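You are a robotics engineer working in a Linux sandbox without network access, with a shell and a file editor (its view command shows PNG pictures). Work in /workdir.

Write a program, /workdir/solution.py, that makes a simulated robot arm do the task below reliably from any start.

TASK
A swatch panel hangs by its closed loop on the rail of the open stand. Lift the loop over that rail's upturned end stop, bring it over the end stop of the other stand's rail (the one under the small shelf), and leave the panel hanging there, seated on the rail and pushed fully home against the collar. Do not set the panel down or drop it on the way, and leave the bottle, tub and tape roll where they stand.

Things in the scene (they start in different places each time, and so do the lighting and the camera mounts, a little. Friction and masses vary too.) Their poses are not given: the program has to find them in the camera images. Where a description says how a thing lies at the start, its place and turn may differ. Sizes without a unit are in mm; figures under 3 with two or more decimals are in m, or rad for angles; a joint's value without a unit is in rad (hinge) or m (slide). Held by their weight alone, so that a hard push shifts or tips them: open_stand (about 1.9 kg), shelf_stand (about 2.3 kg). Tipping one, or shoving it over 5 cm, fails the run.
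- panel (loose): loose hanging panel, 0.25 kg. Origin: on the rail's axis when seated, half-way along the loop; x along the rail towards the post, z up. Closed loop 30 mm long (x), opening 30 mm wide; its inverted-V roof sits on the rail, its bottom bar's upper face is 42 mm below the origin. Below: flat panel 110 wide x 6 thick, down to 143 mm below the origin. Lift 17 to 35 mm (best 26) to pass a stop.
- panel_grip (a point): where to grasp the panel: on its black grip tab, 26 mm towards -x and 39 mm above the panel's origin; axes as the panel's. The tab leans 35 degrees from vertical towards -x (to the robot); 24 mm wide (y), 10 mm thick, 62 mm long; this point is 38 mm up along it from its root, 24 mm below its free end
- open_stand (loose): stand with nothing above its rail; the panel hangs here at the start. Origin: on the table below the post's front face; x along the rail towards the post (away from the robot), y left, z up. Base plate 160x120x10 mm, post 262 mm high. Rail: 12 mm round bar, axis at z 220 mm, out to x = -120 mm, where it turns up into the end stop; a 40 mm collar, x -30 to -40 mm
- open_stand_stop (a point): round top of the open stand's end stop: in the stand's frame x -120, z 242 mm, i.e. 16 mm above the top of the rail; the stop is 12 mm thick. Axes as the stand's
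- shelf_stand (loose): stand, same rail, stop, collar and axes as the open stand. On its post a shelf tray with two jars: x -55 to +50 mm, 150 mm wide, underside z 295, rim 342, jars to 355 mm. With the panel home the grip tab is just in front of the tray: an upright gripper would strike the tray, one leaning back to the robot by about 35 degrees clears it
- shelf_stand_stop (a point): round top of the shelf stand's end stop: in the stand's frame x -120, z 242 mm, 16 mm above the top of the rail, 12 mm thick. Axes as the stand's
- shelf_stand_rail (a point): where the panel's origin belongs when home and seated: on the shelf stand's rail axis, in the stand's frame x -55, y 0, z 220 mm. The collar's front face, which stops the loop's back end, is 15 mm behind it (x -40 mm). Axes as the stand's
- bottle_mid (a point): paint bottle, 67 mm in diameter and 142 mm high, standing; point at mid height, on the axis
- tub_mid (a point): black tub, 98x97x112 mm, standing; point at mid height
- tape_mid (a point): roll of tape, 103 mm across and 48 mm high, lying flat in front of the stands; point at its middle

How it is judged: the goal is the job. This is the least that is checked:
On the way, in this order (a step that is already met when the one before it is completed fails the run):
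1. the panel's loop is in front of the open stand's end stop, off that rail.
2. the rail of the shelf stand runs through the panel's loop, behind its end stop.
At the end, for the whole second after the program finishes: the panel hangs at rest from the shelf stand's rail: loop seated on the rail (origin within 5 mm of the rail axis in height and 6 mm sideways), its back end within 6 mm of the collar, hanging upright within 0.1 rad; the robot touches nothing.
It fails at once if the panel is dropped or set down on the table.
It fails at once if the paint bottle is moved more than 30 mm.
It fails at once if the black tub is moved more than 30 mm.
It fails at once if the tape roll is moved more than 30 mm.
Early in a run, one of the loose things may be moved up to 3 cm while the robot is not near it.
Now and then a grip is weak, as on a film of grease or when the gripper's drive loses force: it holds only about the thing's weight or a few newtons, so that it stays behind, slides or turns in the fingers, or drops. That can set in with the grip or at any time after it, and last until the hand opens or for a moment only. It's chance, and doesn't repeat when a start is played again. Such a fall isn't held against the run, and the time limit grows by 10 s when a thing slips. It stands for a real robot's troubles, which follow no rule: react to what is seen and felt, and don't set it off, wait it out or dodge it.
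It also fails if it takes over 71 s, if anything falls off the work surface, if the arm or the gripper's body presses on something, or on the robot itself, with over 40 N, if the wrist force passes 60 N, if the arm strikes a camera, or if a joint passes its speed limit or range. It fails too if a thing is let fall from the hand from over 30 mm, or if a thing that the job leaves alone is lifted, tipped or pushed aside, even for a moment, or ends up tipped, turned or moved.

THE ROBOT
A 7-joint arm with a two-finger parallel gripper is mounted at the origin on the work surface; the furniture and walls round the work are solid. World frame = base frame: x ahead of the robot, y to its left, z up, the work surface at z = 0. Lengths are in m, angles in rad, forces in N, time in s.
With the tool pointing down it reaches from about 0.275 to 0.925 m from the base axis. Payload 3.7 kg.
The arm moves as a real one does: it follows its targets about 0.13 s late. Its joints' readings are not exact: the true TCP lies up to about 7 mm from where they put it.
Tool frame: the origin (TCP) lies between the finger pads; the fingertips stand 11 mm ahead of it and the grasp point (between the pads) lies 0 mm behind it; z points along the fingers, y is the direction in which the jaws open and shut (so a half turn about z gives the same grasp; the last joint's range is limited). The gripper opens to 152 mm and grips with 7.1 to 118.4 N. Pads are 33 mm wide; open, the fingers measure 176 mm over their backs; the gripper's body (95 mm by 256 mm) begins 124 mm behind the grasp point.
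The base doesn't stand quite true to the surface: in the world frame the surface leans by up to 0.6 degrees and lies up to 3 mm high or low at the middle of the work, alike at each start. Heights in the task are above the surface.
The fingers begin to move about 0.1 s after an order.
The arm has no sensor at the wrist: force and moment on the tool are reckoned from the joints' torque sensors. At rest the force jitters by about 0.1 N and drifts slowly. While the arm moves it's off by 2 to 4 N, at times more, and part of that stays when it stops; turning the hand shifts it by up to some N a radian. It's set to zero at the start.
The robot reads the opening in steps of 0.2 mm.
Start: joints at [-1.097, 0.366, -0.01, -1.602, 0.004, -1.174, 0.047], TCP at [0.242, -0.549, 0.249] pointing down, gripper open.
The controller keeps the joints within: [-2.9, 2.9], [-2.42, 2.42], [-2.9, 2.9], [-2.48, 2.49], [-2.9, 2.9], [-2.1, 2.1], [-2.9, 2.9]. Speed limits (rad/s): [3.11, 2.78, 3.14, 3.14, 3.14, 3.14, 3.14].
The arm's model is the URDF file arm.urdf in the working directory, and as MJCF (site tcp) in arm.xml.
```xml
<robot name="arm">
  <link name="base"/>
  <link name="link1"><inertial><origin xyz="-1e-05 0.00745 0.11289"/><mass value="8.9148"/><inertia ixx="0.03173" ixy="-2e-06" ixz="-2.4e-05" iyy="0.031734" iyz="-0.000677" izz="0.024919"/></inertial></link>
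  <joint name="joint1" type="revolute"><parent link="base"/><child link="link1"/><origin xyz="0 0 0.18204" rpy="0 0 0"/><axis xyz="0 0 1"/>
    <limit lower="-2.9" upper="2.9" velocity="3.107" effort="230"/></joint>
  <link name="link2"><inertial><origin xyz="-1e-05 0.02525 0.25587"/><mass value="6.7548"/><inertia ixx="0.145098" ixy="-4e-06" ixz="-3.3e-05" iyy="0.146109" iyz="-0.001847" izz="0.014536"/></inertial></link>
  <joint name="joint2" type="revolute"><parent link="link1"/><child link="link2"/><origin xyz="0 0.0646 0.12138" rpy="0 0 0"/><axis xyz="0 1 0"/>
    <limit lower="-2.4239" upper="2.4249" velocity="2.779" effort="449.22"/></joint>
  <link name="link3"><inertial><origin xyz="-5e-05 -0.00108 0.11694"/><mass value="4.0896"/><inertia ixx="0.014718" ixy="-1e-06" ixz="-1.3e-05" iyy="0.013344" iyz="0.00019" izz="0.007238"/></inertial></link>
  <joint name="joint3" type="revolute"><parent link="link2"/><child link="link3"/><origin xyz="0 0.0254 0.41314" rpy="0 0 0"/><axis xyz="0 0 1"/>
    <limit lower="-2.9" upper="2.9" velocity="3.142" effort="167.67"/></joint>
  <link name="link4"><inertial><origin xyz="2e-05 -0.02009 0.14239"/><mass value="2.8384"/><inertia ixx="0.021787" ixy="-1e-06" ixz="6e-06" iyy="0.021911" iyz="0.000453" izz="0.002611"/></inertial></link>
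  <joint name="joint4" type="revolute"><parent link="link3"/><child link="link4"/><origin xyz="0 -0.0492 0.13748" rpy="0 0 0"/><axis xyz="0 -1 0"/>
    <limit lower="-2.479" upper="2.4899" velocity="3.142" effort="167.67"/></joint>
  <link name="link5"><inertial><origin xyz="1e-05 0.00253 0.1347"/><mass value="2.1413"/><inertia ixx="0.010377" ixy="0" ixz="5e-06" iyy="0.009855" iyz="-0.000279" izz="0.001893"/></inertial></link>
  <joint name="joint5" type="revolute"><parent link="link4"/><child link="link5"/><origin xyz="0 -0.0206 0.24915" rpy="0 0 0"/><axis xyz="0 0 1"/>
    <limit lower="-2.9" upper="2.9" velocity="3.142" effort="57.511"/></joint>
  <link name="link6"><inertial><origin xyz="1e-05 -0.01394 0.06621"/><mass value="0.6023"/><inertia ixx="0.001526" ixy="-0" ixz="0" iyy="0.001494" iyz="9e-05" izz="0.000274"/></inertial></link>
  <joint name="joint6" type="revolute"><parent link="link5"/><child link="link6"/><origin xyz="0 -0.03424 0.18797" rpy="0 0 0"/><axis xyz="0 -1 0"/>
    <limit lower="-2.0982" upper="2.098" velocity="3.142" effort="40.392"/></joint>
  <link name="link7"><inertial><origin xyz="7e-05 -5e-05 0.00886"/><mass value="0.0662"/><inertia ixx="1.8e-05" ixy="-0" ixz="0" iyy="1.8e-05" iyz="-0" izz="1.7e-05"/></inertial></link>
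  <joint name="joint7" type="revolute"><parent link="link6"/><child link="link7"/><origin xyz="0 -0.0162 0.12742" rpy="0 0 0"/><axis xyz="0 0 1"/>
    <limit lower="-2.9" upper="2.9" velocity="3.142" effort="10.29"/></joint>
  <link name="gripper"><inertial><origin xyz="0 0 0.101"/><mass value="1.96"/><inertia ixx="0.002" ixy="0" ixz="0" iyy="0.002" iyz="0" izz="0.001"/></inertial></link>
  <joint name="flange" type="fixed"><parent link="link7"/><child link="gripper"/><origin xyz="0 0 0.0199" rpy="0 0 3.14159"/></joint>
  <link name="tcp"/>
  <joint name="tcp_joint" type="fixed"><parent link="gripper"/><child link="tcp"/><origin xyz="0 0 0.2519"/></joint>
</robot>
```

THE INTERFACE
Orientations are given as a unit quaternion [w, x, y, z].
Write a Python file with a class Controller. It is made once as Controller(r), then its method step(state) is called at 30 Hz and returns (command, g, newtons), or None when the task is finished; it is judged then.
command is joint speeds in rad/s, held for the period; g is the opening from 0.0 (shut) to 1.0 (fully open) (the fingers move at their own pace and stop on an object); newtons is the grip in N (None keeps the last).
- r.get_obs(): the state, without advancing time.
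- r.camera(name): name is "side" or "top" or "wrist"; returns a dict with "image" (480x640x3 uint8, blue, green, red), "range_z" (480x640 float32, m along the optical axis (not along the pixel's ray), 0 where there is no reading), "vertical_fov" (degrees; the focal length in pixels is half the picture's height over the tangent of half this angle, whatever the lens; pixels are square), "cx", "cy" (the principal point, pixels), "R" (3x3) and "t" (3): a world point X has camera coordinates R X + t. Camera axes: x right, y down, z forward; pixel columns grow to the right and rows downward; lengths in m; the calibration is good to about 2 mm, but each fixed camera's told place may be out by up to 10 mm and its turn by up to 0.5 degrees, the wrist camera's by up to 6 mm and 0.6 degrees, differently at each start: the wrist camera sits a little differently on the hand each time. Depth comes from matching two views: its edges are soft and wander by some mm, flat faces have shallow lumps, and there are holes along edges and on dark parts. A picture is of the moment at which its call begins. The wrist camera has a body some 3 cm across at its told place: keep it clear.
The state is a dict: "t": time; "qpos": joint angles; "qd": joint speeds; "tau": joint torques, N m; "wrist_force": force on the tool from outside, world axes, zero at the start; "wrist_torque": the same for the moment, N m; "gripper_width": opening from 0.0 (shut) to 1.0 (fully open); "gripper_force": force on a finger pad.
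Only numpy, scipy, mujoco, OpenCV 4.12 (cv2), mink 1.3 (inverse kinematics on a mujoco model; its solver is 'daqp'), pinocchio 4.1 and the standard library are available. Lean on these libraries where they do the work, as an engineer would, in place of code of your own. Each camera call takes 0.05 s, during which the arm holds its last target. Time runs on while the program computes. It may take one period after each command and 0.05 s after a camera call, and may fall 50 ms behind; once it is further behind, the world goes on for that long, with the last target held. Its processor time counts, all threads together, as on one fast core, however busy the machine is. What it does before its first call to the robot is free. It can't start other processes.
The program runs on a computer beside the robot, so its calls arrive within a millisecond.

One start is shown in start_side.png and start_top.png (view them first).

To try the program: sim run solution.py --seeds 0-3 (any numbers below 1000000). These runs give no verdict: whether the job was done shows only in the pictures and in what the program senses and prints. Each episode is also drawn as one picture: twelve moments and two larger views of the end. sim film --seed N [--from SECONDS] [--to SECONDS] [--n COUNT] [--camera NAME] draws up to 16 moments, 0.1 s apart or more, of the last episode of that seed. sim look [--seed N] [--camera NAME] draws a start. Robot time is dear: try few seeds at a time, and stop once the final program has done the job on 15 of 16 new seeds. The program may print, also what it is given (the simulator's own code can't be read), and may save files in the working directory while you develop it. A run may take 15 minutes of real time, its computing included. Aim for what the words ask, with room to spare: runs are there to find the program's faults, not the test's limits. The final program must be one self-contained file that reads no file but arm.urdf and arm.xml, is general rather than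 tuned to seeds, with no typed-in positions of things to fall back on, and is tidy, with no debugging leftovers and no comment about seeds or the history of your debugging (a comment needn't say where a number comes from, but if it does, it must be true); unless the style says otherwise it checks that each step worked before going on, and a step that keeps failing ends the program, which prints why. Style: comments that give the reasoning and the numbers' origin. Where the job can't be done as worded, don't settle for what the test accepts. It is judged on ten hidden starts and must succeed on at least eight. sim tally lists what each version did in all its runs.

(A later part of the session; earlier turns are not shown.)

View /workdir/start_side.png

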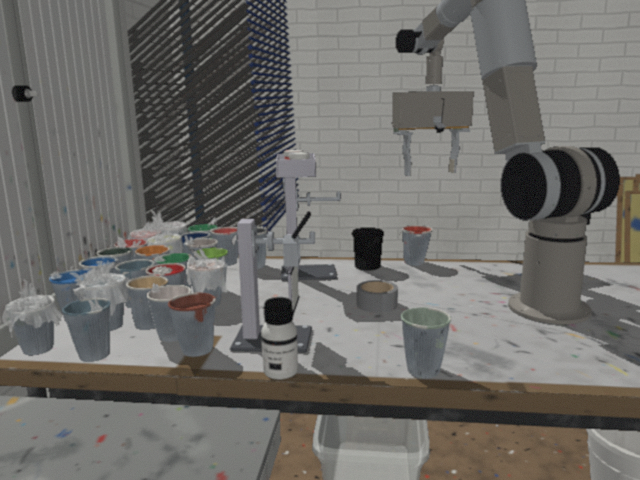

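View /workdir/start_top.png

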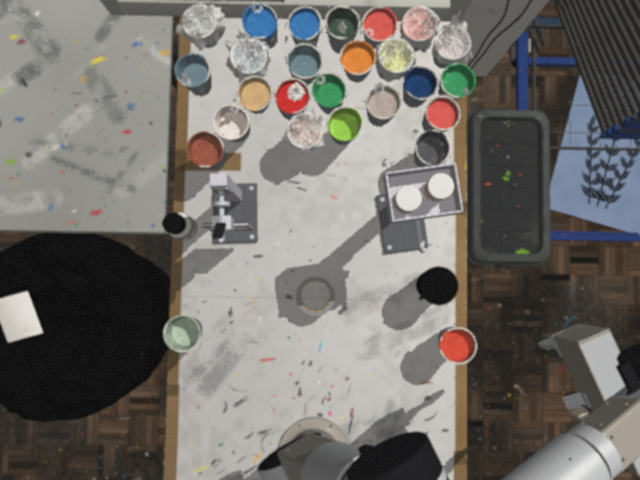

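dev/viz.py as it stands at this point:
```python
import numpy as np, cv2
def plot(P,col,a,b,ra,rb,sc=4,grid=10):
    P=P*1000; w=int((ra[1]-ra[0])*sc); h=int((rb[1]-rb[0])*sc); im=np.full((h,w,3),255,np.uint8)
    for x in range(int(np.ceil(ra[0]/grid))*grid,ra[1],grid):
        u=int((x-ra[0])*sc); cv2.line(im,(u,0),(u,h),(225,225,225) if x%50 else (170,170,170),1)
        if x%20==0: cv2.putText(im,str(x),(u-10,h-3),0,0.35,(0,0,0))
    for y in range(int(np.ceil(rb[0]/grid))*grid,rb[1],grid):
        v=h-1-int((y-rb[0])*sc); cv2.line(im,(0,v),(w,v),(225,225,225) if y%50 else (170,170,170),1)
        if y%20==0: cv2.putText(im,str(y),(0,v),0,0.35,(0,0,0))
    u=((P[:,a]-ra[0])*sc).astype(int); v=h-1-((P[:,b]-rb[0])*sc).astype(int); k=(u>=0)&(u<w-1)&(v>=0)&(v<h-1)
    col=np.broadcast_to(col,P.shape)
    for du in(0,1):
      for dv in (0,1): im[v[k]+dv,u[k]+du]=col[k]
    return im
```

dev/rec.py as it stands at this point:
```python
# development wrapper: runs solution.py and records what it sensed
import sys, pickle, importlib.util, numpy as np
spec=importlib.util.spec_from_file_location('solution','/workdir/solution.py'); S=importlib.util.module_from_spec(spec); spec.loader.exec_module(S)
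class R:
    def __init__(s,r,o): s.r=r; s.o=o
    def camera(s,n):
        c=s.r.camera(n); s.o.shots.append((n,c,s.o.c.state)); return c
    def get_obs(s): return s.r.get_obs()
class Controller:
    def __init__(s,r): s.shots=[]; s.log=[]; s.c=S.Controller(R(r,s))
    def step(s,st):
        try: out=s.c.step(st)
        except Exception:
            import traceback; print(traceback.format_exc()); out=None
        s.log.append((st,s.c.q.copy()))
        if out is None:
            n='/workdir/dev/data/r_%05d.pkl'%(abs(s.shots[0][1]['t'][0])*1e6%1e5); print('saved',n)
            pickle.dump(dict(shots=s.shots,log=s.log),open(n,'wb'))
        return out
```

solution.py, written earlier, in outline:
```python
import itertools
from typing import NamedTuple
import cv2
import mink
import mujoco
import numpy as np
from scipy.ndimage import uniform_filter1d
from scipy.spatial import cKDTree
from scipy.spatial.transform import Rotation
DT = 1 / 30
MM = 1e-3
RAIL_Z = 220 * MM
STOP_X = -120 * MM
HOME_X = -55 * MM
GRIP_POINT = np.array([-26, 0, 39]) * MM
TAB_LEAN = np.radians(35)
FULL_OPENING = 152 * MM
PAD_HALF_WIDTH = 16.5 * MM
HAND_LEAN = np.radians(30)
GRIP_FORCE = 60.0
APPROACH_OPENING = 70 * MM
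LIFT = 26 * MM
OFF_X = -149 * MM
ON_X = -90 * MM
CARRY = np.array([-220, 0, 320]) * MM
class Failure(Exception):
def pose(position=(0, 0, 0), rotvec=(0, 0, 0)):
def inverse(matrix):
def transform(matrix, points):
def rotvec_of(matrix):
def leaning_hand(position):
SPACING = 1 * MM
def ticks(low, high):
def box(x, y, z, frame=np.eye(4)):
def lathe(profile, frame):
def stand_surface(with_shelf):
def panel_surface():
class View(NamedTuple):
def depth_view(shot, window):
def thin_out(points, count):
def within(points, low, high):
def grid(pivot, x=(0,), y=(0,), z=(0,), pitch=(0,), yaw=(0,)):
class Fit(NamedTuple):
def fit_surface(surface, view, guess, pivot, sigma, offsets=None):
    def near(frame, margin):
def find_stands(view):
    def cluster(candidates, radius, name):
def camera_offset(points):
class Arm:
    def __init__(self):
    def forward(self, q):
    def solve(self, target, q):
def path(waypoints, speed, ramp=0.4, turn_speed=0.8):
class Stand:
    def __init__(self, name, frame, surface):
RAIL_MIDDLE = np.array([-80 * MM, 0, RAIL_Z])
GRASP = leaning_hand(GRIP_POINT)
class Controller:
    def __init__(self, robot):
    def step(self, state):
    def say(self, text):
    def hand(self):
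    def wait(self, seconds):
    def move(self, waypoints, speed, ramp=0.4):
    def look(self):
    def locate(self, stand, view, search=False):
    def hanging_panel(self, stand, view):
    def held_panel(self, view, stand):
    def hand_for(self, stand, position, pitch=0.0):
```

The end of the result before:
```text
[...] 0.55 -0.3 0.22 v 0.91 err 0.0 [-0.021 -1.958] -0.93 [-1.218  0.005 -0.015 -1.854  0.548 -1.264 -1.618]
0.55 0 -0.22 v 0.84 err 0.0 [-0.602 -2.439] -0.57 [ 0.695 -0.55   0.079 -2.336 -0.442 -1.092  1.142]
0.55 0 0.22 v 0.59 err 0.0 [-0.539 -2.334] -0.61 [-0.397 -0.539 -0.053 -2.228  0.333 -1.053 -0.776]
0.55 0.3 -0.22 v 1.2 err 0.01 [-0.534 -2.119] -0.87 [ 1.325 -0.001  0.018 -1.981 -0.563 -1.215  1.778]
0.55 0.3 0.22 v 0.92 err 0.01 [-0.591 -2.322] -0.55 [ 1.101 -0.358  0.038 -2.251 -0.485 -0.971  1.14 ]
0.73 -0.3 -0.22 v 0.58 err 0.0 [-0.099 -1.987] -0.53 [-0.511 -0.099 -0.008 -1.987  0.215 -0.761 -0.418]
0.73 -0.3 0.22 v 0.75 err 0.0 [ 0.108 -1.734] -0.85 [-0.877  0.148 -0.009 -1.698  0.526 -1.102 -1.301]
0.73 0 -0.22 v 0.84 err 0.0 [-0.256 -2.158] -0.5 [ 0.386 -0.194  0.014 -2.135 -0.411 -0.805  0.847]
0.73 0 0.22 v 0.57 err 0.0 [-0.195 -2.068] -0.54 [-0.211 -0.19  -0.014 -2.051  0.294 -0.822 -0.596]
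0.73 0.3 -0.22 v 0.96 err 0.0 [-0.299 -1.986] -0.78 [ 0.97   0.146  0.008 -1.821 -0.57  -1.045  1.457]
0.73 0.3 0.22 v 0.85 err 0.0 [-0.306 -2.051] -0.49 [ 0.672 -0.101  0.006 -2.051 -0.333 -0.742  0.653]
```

```bash
cd /workdir; cat > dev/t2.py <<'E'
import sys,os,pickle,time; sys.path.insert(0,'/workdir'); sys.path.insert(0,'/workdir/dev'); os.chdir('/workdir')
from solution import *
from viz import plot
c=Controller(None)
d=pickle.load(open('dev/data/w_-0.117.pkl','rb'))
class R:
    def camera(s,n): return s.c
c.robot=R(); c.offset=np.zeros(3); rows=[]
for n,cam,st in d['shots'][1:]:
    if n not in('o35','s35'): continue
    c.robot.c=cam; c.state=st; v=c.look()
    stand=Stand(n,d['O'] if n[0]=='o' else d['S'],c.surfaces[n[0]=='s']); c.locate(stand,v,True); M=stand.surface[:,:3]
    if n[0]=='o': M=np.vstack([M,transform(inverse(stand.frame)@c.hanging_panel(stand,v),c.panel[:,:3])])
    L=transform(inverse(stand.frame),v.points); L=L[within(L,(-.16,-.09,.06),(.06,.09,.36))]
    P=np.vstack([M,L]); C=np.vstack([np.tile((255,225,200),(len(M),1)),np.tile((0,0,200),(len(L),1))])
    rows.append(np.hstack([plot(P,C,0,2,(-140,60),(130,350),3),plot(P,C,1,2,(-90,90),(130,350),3),plot(P,C,1,0,(-90,90),(-150,70),3)]))
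cv2.imwrite('dev/v.png',np.vstack(rows))
E
python dev/t2.py; sim run dev/rec.py --seeds 0
```

View /workdir/dev/v.png

```text
  3.0 s  o35 3218 moved [-0.8  1.6 -3.4] rot [ 0.001  0.    -0.004]
  3.0 s  hanging 2567 [-89.7  -1.2 220.4] [0.013 0.019 0.024]
 15.9 s  s35 15748 moved [18.5 -4.3 -0.4] rot [ 0.007  0.003 -0.112]
seed 0: ran (32.6 s, 2.4 s of it while the program computed)
  peaks (forces smoothed over 0.04 s; joint_speed as a share of its limit): {'wrist_N': 7.13, 'joint_speed': 0.45}
  printed:
      0.0 s  offset [ 2.49556288 -2.23901554  0.        ]
      4.2 s  open stand 3103 moved [-5.3 -3.3 -1.5] rot [ 0.001  0.001 -0.154]
      4.2 s  hanging 2565 [-62.7   0.4 220.3] [ 0.021  0.012 -0.001]
      5.7 s  open stand 3932 moved [-0.1 -0.3  0.6] rot [ 0.002  0.004 -0.161]
      5.7 s  hanging 2352 [-62.2  -0.4 220.3] [ 0.016  0.018 -0.006]
      8.3 s  width 23.4 force 60.0
      8.3 s  open stand 5490 moved [ 0.1 -0.7  0.1] rot [ 0.004  0.001 -0.156]
      8.3 s  held 2880 [-0.1  0.3 -0.7] [-0.002 -0.012  0.003] on stand [-61.8   0.6 220.5] [ 0.013  0.007 -0.008]
      9.8 s  open stand 4164 moved [-0.6 -1.  -0. ] rot [ 0.005  0.002 -0.15 ]
      9.8 s  held 2806 [-0.5  0.3 -0.7] [-0.004 -0.006  0.005] on stand [-61.7   0.7 246.6] [-0.003  0.005 -0.004]
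     13.0 s  open stand 4939 moved [ 0.5  0.8 -0.4] rot [ 0.007  0.    -0.145]
     13.0 s  held 2767 [-0.4  0.3 -0.8] [-0.004 -0.005  0.008] on stand [-149.1    0.3  247.3] [-0.001  0.002 -0.001]
     16.4 s  shelf stand 8700 moved [ -3.1 -18.3  -2.9] rot [-0.003 -0.001  0.069]
     16.4 s  held 2696 [-0.4  0.3 -0.7] [-0.006 -0.007  0.01 ] on stand [-218.    18.2  324. ] [ 0.001 -0.004  0.019]
     18.5 s  shelf stand 17312 moved [-0.3  0.1 -1.2] rot [0.005 0.001 0.068]
     18.5 s  held 2762 [-0.3  0.4 -0.7] [-0.006 -0.006  0.011] on stand [-1.510e+02 -2.000e-01  2.479e+02] [-0.01  -0.003  0.001]
     21.7 s  shelf stand 17379 moved [ 0.  -0.6  4.4] rot [0.006 0.002 0.07 ]
     21.7 s  held 2535 [-0.4  0.4 -0.7] [-0.006 -0.008  0.012] on stand [-89.5   0.7 242.4] [-0.001 -0.004  0.   ]
     23.7 s  shelf stand 16414 moved [ 0.1 -0.5 -0.1] rot [0.007 0.001 0.071]
     23.7 s  held 2868 [-0.5  0.  -0.7] [-0.006 -0.005  0.014] on stand [-6.080e+01  1.000e-01  2.249e+02] [-0.001  0.003  0.001]
     23.7 s  push
     25.9 s  shelf stand 14661 moved [1.7 0.7 0.4] rot [0.008 0.001 0.066]
     25.9 s  held 3106 [-1.   0.3 -1. ] [-0.007  0.005  0.016] on stand [-55.7  -0.7 222.9] [-0.002  0.01   0.006]
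     27.4 s  release
     30.0 s  shelf stand 13184 moved [ 0.1  1.7 -0.2] rot [0.008 0.003 0.058]
     30.0 s  hanging 2999 [-55.6   0.5 215.9] [ 0.009  0.012 -0.003]
     30.7 s  shelf stand 13192 moved [0.1 0.2 0. ] rot [0.009 0.003 0.057]
     30.7 s  hanging 3056 [-5.53e+01 -2.00e-01  2.16e+02] [ 0.017  0.012 -0.005]
    saved /workdir/dev/data/r_25024.pkl
seed 0 drawn, picture: /workdir/pics/film_10_0.png
1 run
```

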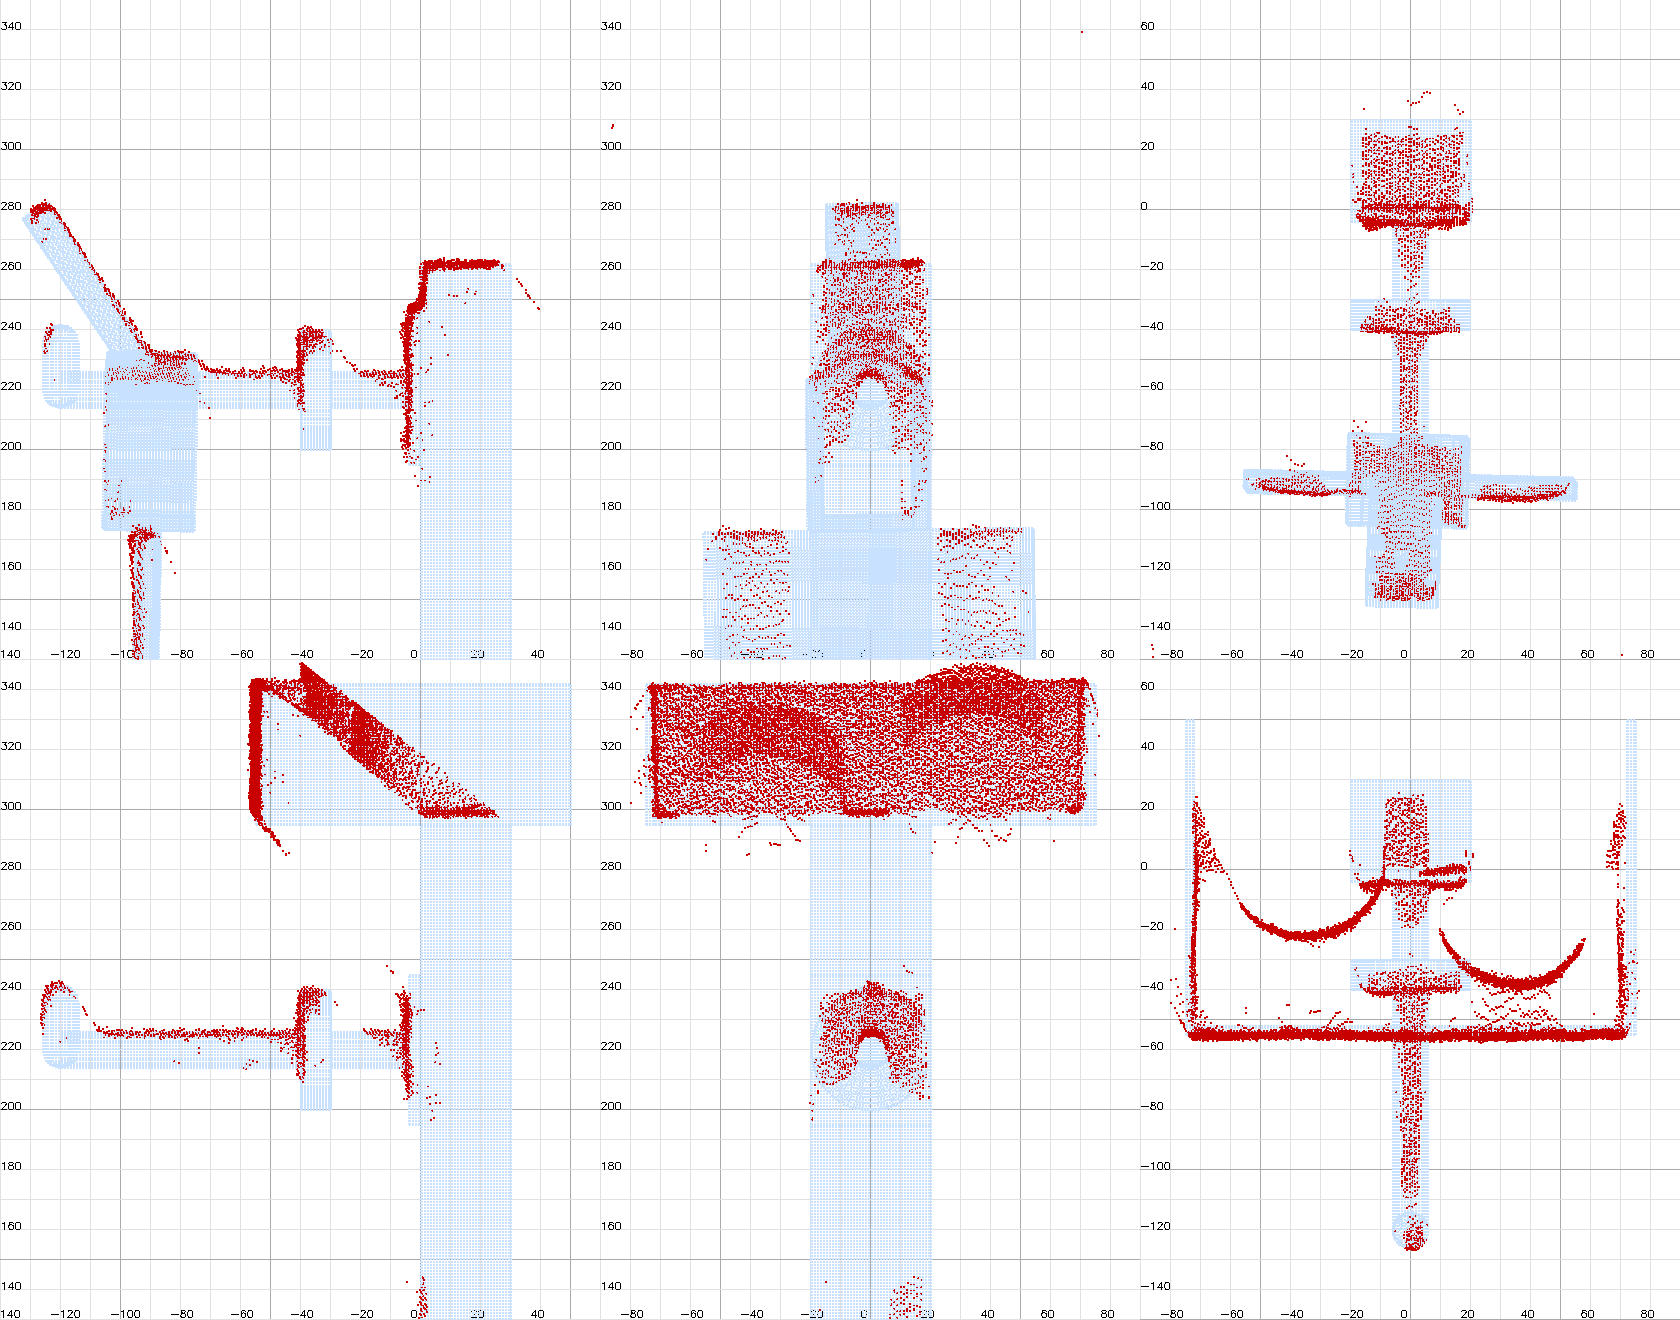

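View /workdir/pics/film_10_0.png

```bash
cd /workdir; cat > dev/trace.py <<'E'
import sys,os,pickle; sys.path.insert(0,'/workdir'); os.chdir('/workdir')
from solution import *
d=pickle.load(open(sys.argv[1],'rb')); arm=Arm(); log=d['log']
t=np.array([s['t'] for s,q in log]); t0=float(sys.argv[2]) if len(sys.argv)>2 else 0; t1=float(sys.argv[3]) if len(sys.argv)>3 else t[-1]
P=np.array([arm.forward(s['qpos'])[:3,3] for s,q in log]); C=np.array([arm.forward(q)[:3,3] for s,q in log])
def strip(Y,lo,hi,name,step):
    im=np.full((250,1800,3),255,np.uint8); X=((t-t0)/(t1-t0)*1800)
    for k in range(int(t0),int(t1)+1): u=int((k-t0)/(t1-t0)*1800); cv2.line(im,(u,0),(u,250),(220,)*3); cv2.putText(im,str(k),(u,245),0,.4,(0,0,0))
    for y in np.arange(lo,hi,step): v=int(250-(y-lo)/(hi-lo)*250); cv2.line(im,(0,v),(1800,v),(220,)*3); cv2.putText(im,'%g'%round(y,3),(0,v),0,.4,(0,0,0))
    for y,c in zip(Y.T,((0,0,255),(0,160,0),(255,0,0))): cv2.polylines(im,[np.c_[X,np.clip(250-(y-lo)/(hi-lo)*250,-5,255)].astype(np.int32)],False,c)
    cv2.putText(im,name,(60,15),0,.5,(0,0,0)); cv2.line(im,(0,249),(1800,249),(0,0,0)); return im
F=np.array([s['wrist_force'] for s,q in log]); M=np.array([s['wrist_torque'] for s,q in log]); G=np.array([[s['gripper_force'],s['gripper_width']*152] for s,q in log])
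cv2.imwrite('dev/v.png',np.vstack([strip(F,-8,8,'force',2),strip(M,-1,1,'torque',.25),strip((P-C)*1e3,-4,4,'track err mm',1),strip(np.gradient(P,t,axis=0)*1e3,-60,60,'vel',20),strip(G,0,80,'grip',10)]))
ims=[c['image'][:365] for n,c,s in d['shots'] if n=='wrist'][1:]; ims+=[ims[0]*0]*(-len(ims)%4)
cv2.imwrite('dev/v2.png',np.vstack([np.hstack([i[:,90:570] for i in ims[k:k+4]]) for k in range(0,len(ims),4)]))
E
python dev/trace.py dev/data/r_25024.pkl
```

View /workdir/dev/v.png

View /workdir/dev/v2.png

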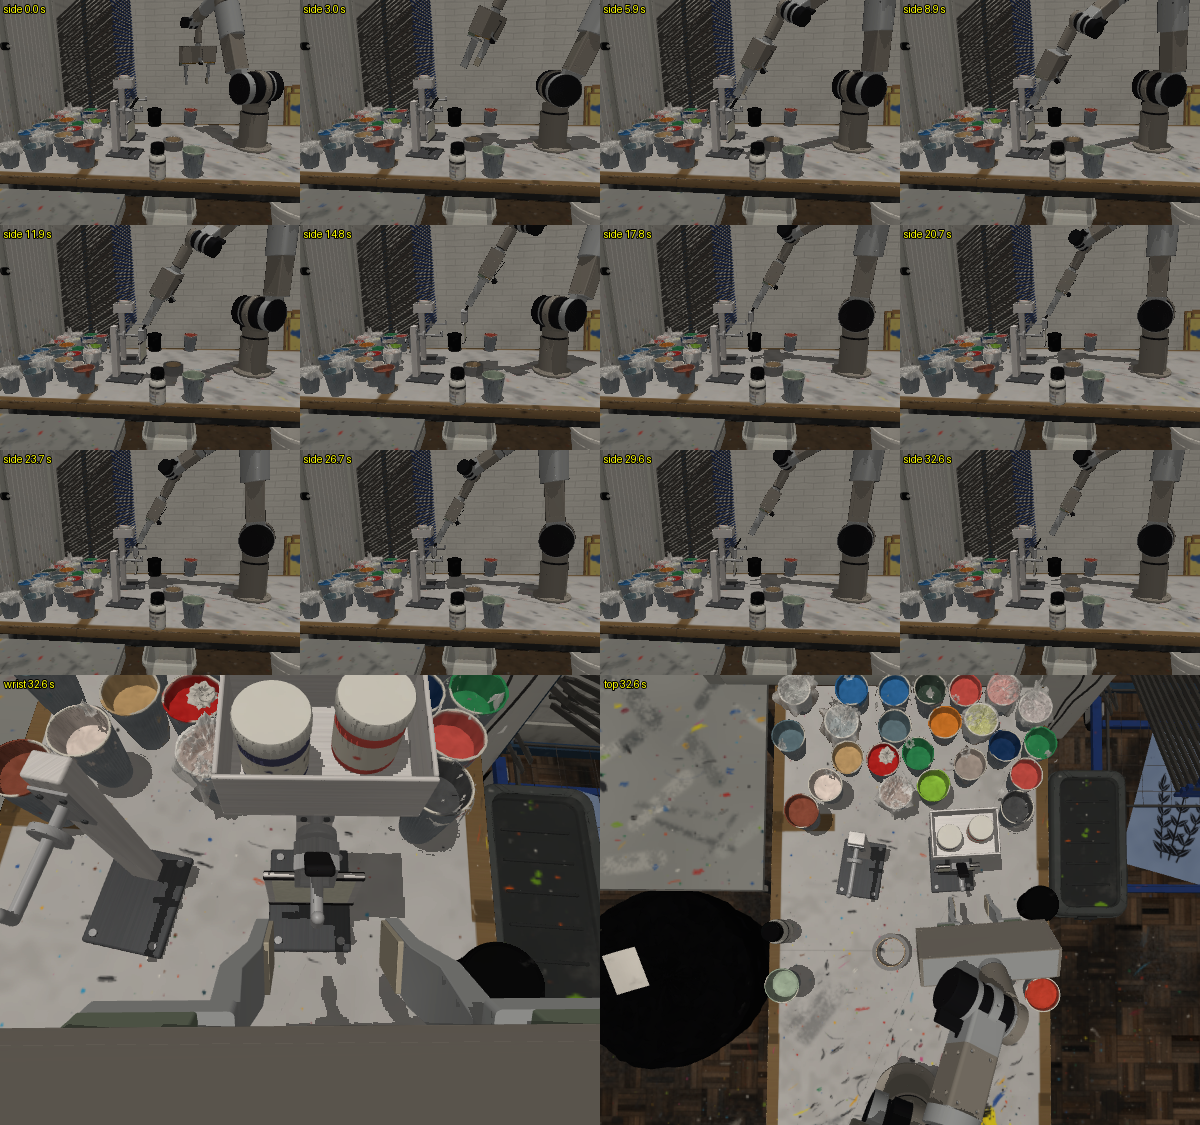

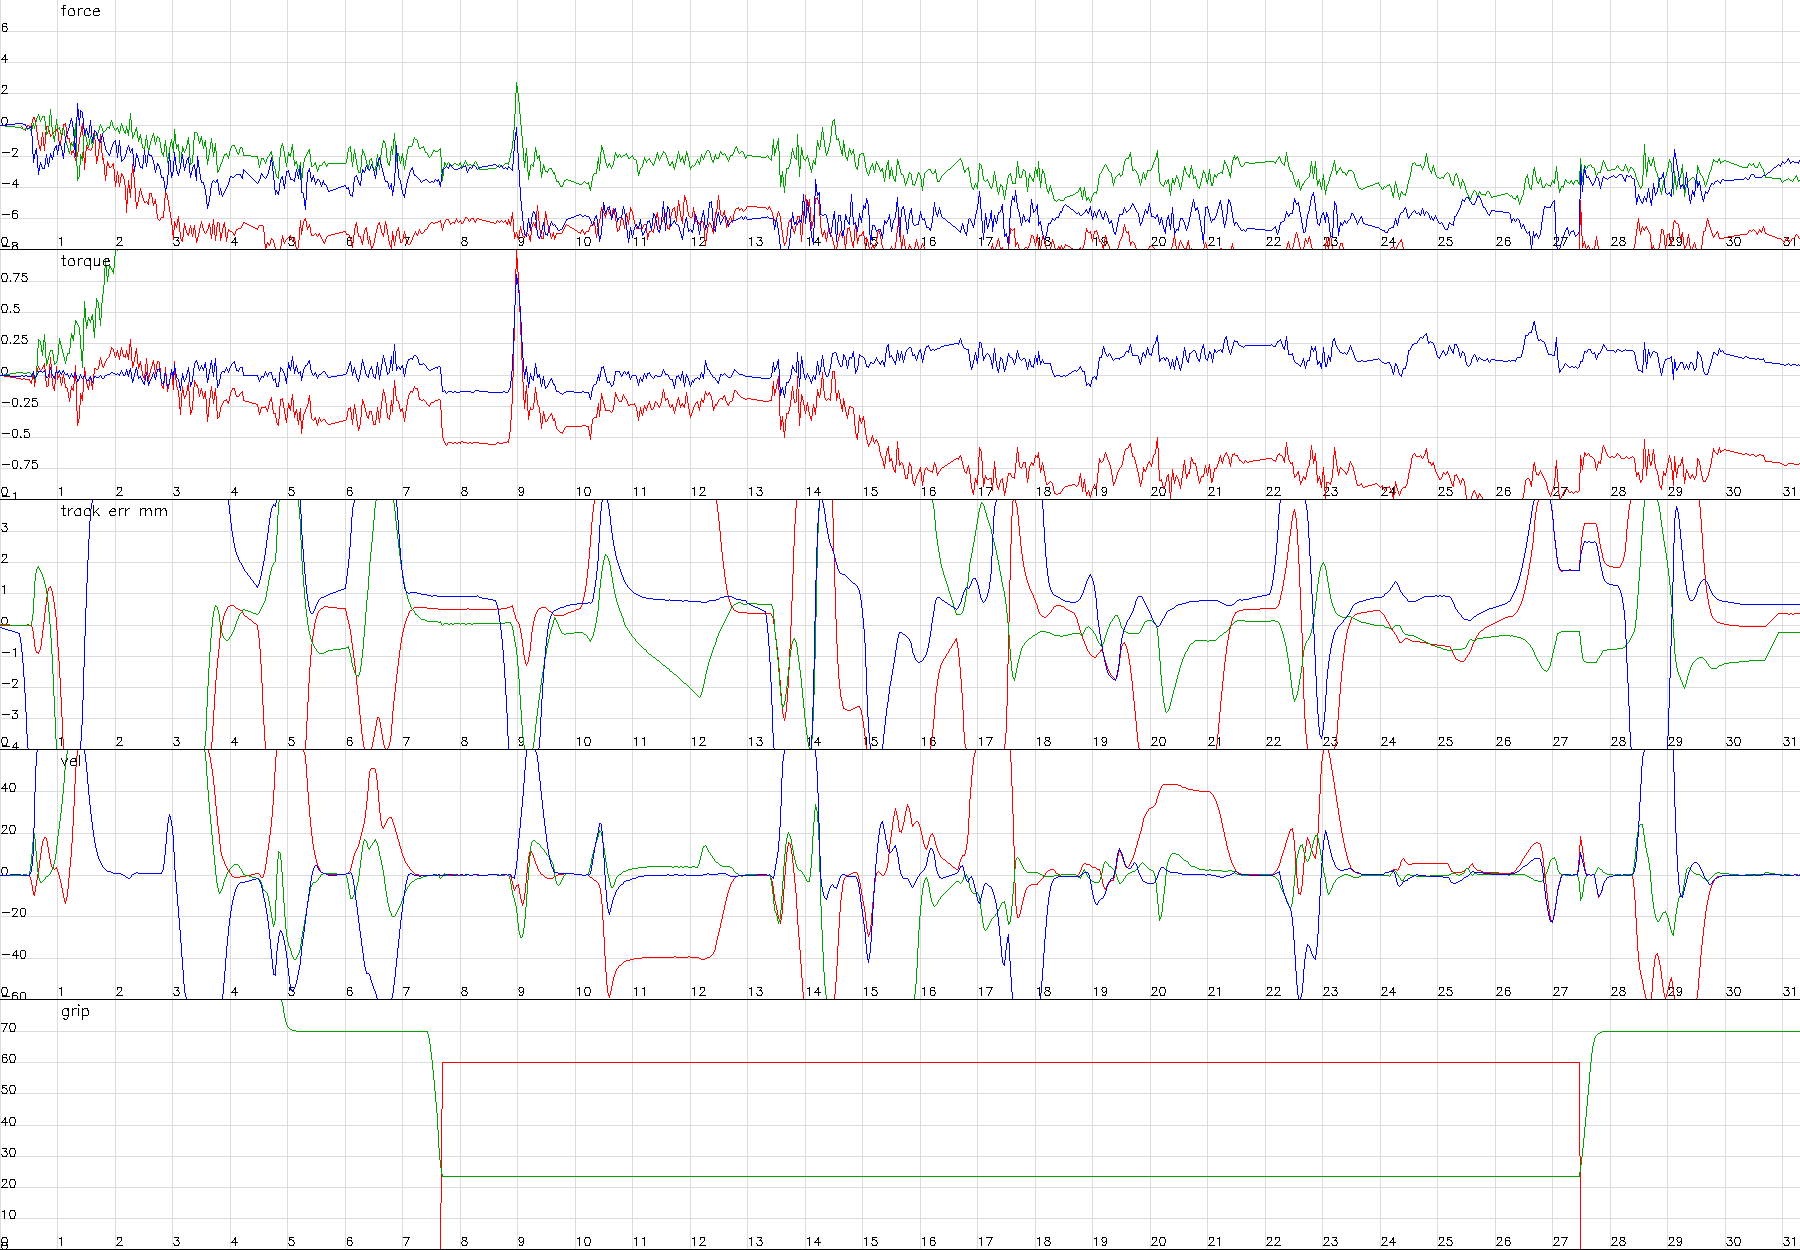

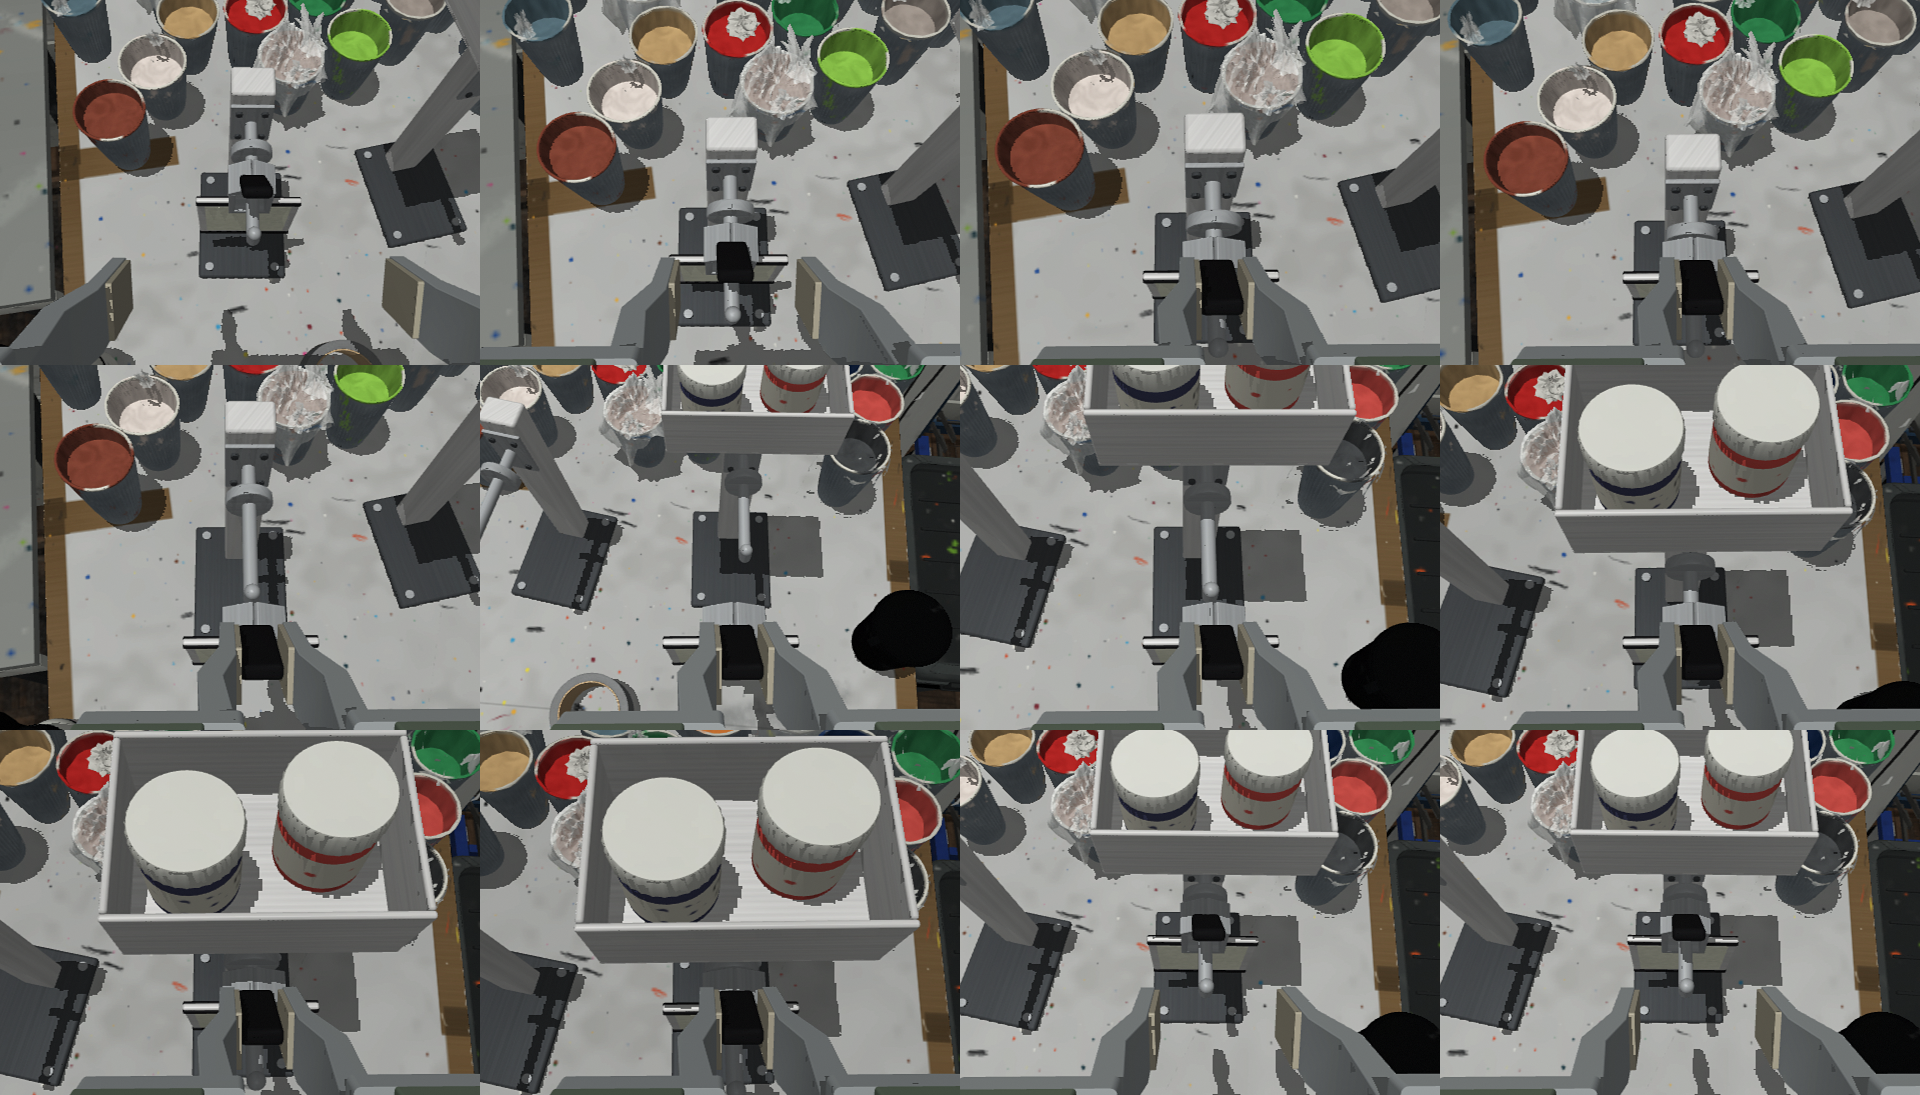

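```bash
cd /workdir; cat > dev/trace2.py <<'E'
exec(open('/workdir/dev/trace.py').read().split("F=np.array")[0])
Q=np.array([s['qpos'] for s,q in log]); QC=np.array([q for s,q in log])
QD=np.column_stack([np.interp(t-0.13-1/30,t,c) for c in QC.T])
CD=np.array([arm.forward(q)[:3,3] for q in QD]); i0=np.searchsorted(t,t0)
rows=[strip((P-CD)*1e3,-5,5,'cart err vs delayed',1)]
for js in((0,1,2),(3,5),(4,6)):
    rows.append(strip((Q-QD)[:,js]*1e3,-15,15,'joint err %s'%(js,),5))
rows.append(strip(np.gradient(QC,t,axis=0)[:,(1,3,5)],-.2,.2,'cmd vel 1,3,5',.05))
F=np.array([s['wrist_force'] for s,q in log]); rows.append(strip(F-F[i0],-6,6,'F',2))
cv2.imwrite('dev/v.png',np.vstack(rows))
E
python dev/trace2.py dev/data/r_25024.pkl 8 29
```

View /workdir/dev/v.png

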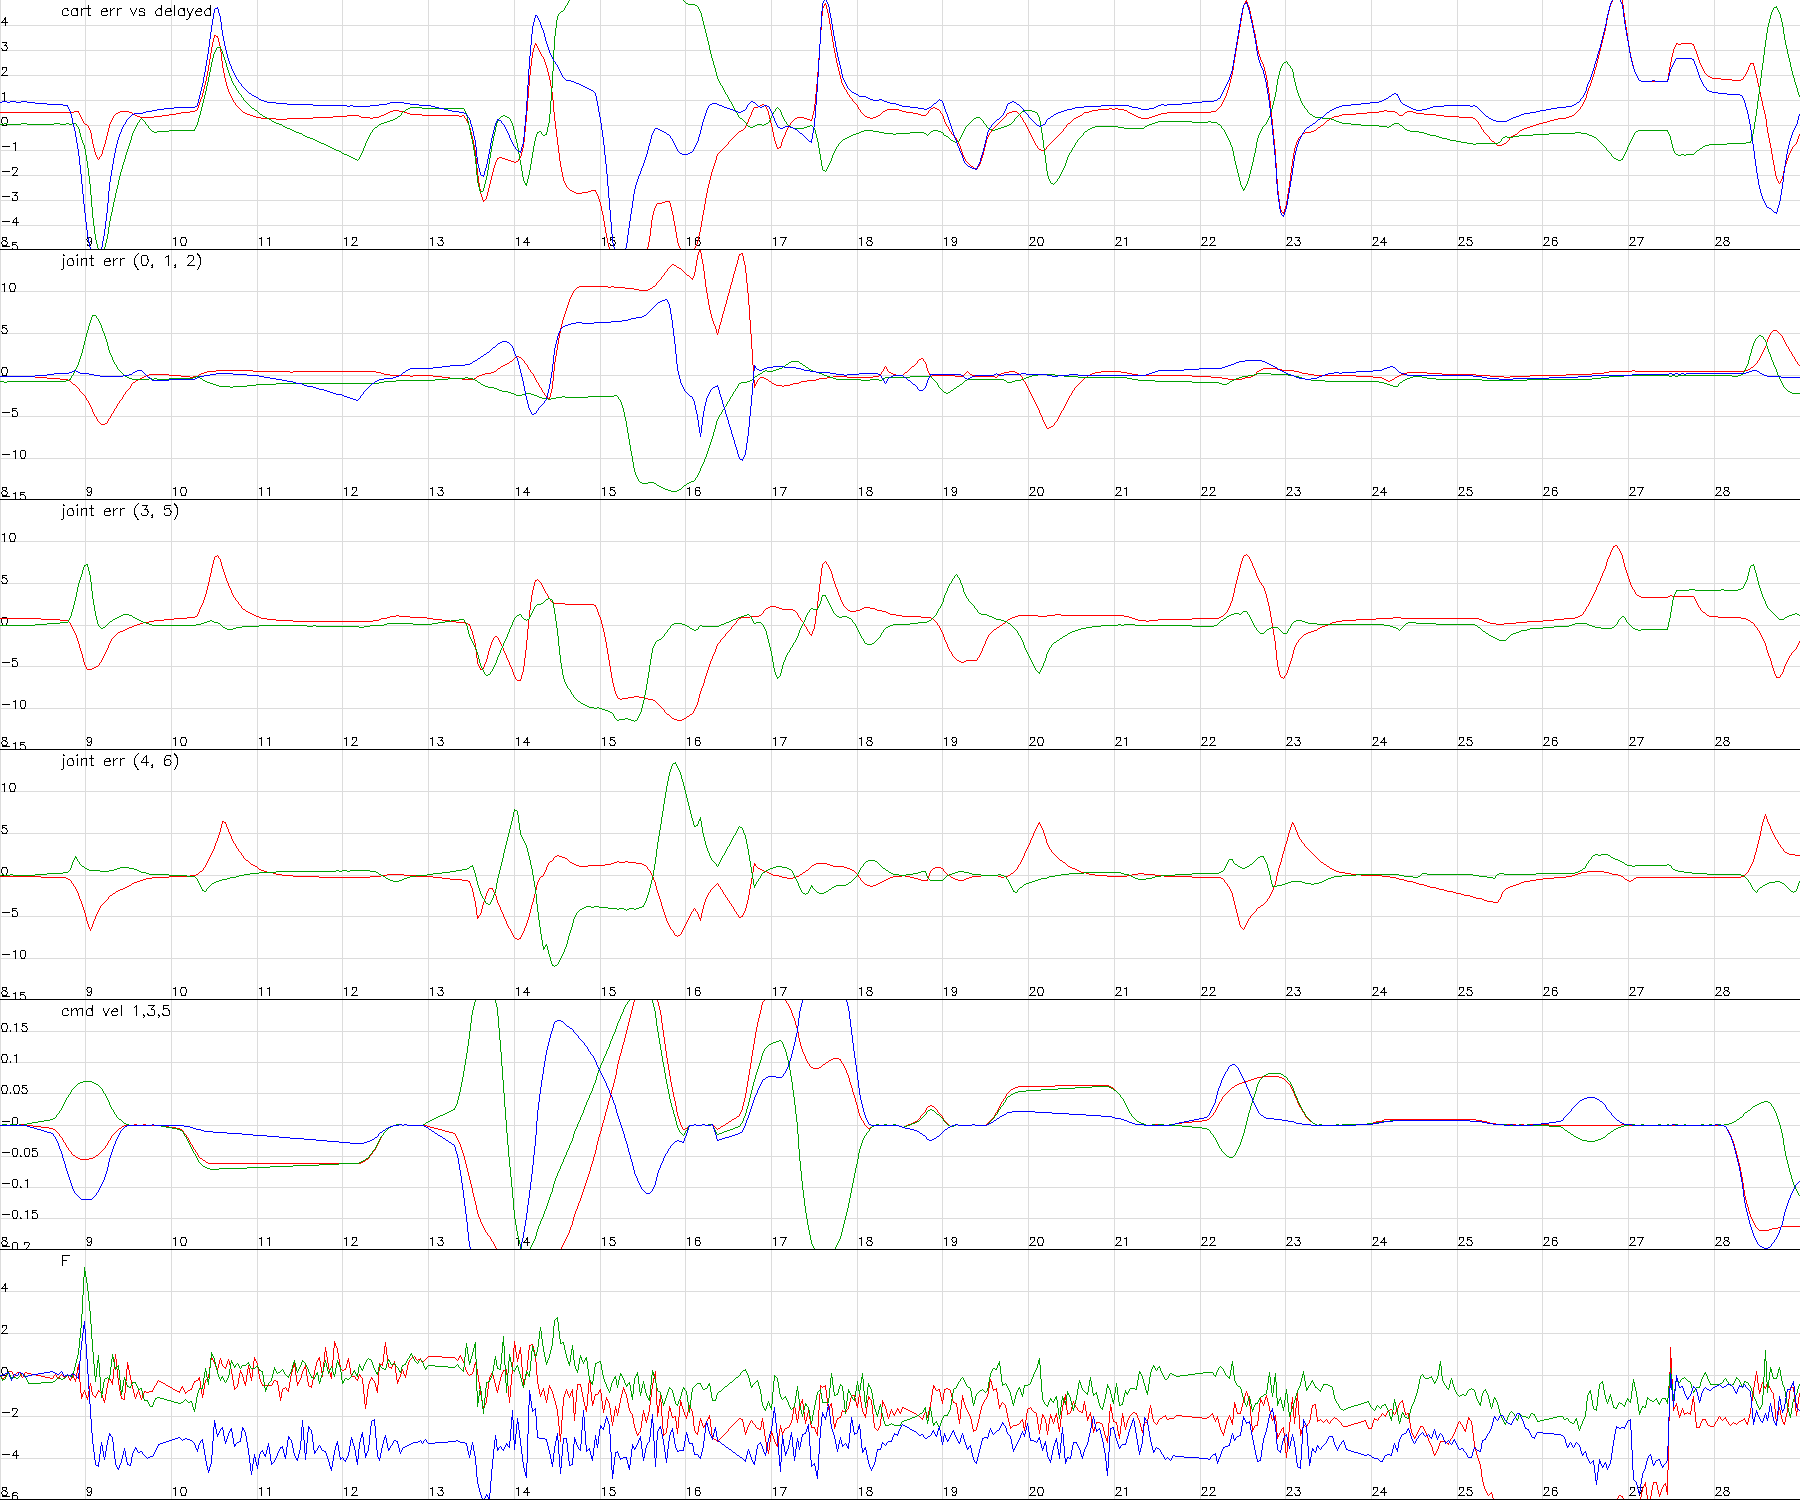

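```bash
cd /workdir; cat > dev/t3.py <<'E'
exec(open('/workdir/dev/trace.py').read().split("F=np.array")[0])
Q=np.array([s['qpos'] for s,q in log]); QC=np.array([q for s,q in log])
for j,a,b in((3,10.0,11.2),(0,19.5,20.9),(4,10.0,11.3),(3,26.1,28.0),(5,18.5,20.6),(1,8.5,9.7)):
    k=np.where((t>a)&(t<b))[0][::2]; print('joint',j); 
    print(' t  ',' '.join('%6.2f'%x for x in t[k])); print(' cmd',' '.join('%6.1f'%x for x in (QC[k,j]-QC[k[0],j])*1e3)); print(' q  ',' '.join('%6.1f'%x for x in (Q[k,j]-QC[k[0],j])*1e3))
print(np.round(np.diff(t)[np.diff(t)>0.04],2))
E
python dev/t3.py dev/data/r_25024.pkl
```

```text
joint 3
 t    10.10  10.17  10.23  10.30  10.37  10.43  10.50  10.57  10.63  10.70  10.77  10.83  10.90  10.97  11.03  11.10  11.17
 cmd    0.0   -0.7   -2.5   -5.5   -9.5  -14.0  -18.8  -23.5  -28.2  -32.8  -37.5  -42.1  -46.7  -51.2  -55.8  -60.3  -64.8
 q      0.9    0.9    0.9    0.9    0.9    0.9    0.4   -4.1  -10.8  -17.4  -23.3  -28.7  -33.8  -38.8  -43.7  -48.4  -53.1
joint 0
 t    19.52  19.59  19.66  19.73  19.79  19.86  19.93  19.99  20.06  20.12  20.19  20.26  20.32  20.39  20.46  20.52  20.59  20.66  20.73  20.79  20.86
 cmd    0.0   -1.3   -1.9   -1.7   -0.8    0.5    2.0    3.6    5.4    7.2    9.2   11.2   13.3   15.4   17.6   19.8   22.1   24.4   26.8   29.1   31.5
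 q      1.5    1.5    0.8   -0.5   -1.3   -1.5   -1.5   -1.5   -1.5   -1.5   -1.4    0.0    2.7    6.0    9.3   12.6   15.6   18.5   21.1   23.7   26.1
joint 4
 t    10.10  10.17  10.23  10.30  10.37  10.43  10.50  10.57  10.63  10.70  10.77  10.83  10.90  10.97  11.03  11.10  11.17  11.23
 cmd    0.0   -0.3   -1.1   -2.5   -4.3   -6.4   -8.5  -10.7  -12.8  -15.0  -17.1  -19.2  -21.3  -23.4  -25.5  -27.6  -29.6  -31.7
 q     -0.1   -0.1   -0.1   -0.1   -0.1   -0.1   -0.1   -0.1   -1.3   -5.2   -8.7  -11.7  -14.6  -17.2  -19.7  -22.1  -24.3  -26.5
joint 3
 t    26.19  26.26  26.32  26.39  26.46  26.52  26.59  26.66  26.73  26.79  26.86  26.93  26.99  27.06  27.12  27.19  27.26  27.32  27.39  27.46  27.52  27.59  27.66  27.73  27.79  27.86  27.93  27.99
 cmd    0.0   -0.3   -0.9   -2.0   -3.5   -5.2   -7.0   -8.6  -10.0  -11.0  -11.6  -11.8  -11.8  -11.8  -11.8  -11.8  -11.8  -11.8  -11.8  -11.8  -11.8  -11.8  -11.8  -11.8  -11.8  -11.8  -11.8  -11.8
 q      0.7    0.7    0.7    0.7    0.7    0.7    0.7    0.7    0.7    0.7    0.1   -2.4   -5.3   -7.5   -8.5   -8.6   -8.6   -8.6   -8.6   -8.6   -8.4   -8.4   -8.4   -8.4   -9.1  -10.2  -10.7  -10.8
joint 5
 t    18.53  18.73  18.79  18.86  18.93  18.99  19.06  19.12  19.19  19.26  19.32  19.39  19.46  19.52  19.59  19.66  19.73  19.79  19.86  19.93  19.99  20.06  20.12  20.19  20.26  20.32  20.39  20.46  20.52  20.59
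 cmd    0.0   -0.6   -1.6   -3.1   -4.7   -5.8   -6.3   -6.5   -6.5   -6.5   -6.5   -6.5   -6.5   -6.5   -6.3   -5.8   -4.8   -3.5   -2.0   -0.6    0.9    2.3    3.7    5.0    6.4    7.6    8.9   10.1   11.3   12.4
 q      0.2    0.2    0.2    0.2    0.2    0.2    0.2    0.2   -0.5   -2.6   -3.8   -4.6   -5.3   -5.3   -5.6   -5.9   -6.0   -6.0   -6.0   -6.0   -6.0   -6.0   -5.5   -2.5    0.4    2.5    4.3    6.0    7.6    9.0
joint 1
 t     8.62   8.68   8.75   8.82   8.88   8.95   9.02   9.08   9.15   9.22   9.28   9.35   9.42   9.48   9.55   9.62   9.68
 cmd    0.0   -0.6   -2.0   -4.3   -7.5  -11.1  -14.7  -18.3  -21.7  -24.6  -26.6  -27.8  -28.3  -28.3  -28.3  -28.3  -28.3
 q     -0.7   -0.7   -0.7   -0.7   -0.7   -0.7   -0.8   -2.3   -6.4  -11.9  -17.4  -22.1  -25.6  -27.7  -28.6  -28.8  -28.8
[0.34 0.24 0.28 0.28 0.25 0.31 0.26 0.16 0.35 0.22 0.26 0.33 0.24]
```

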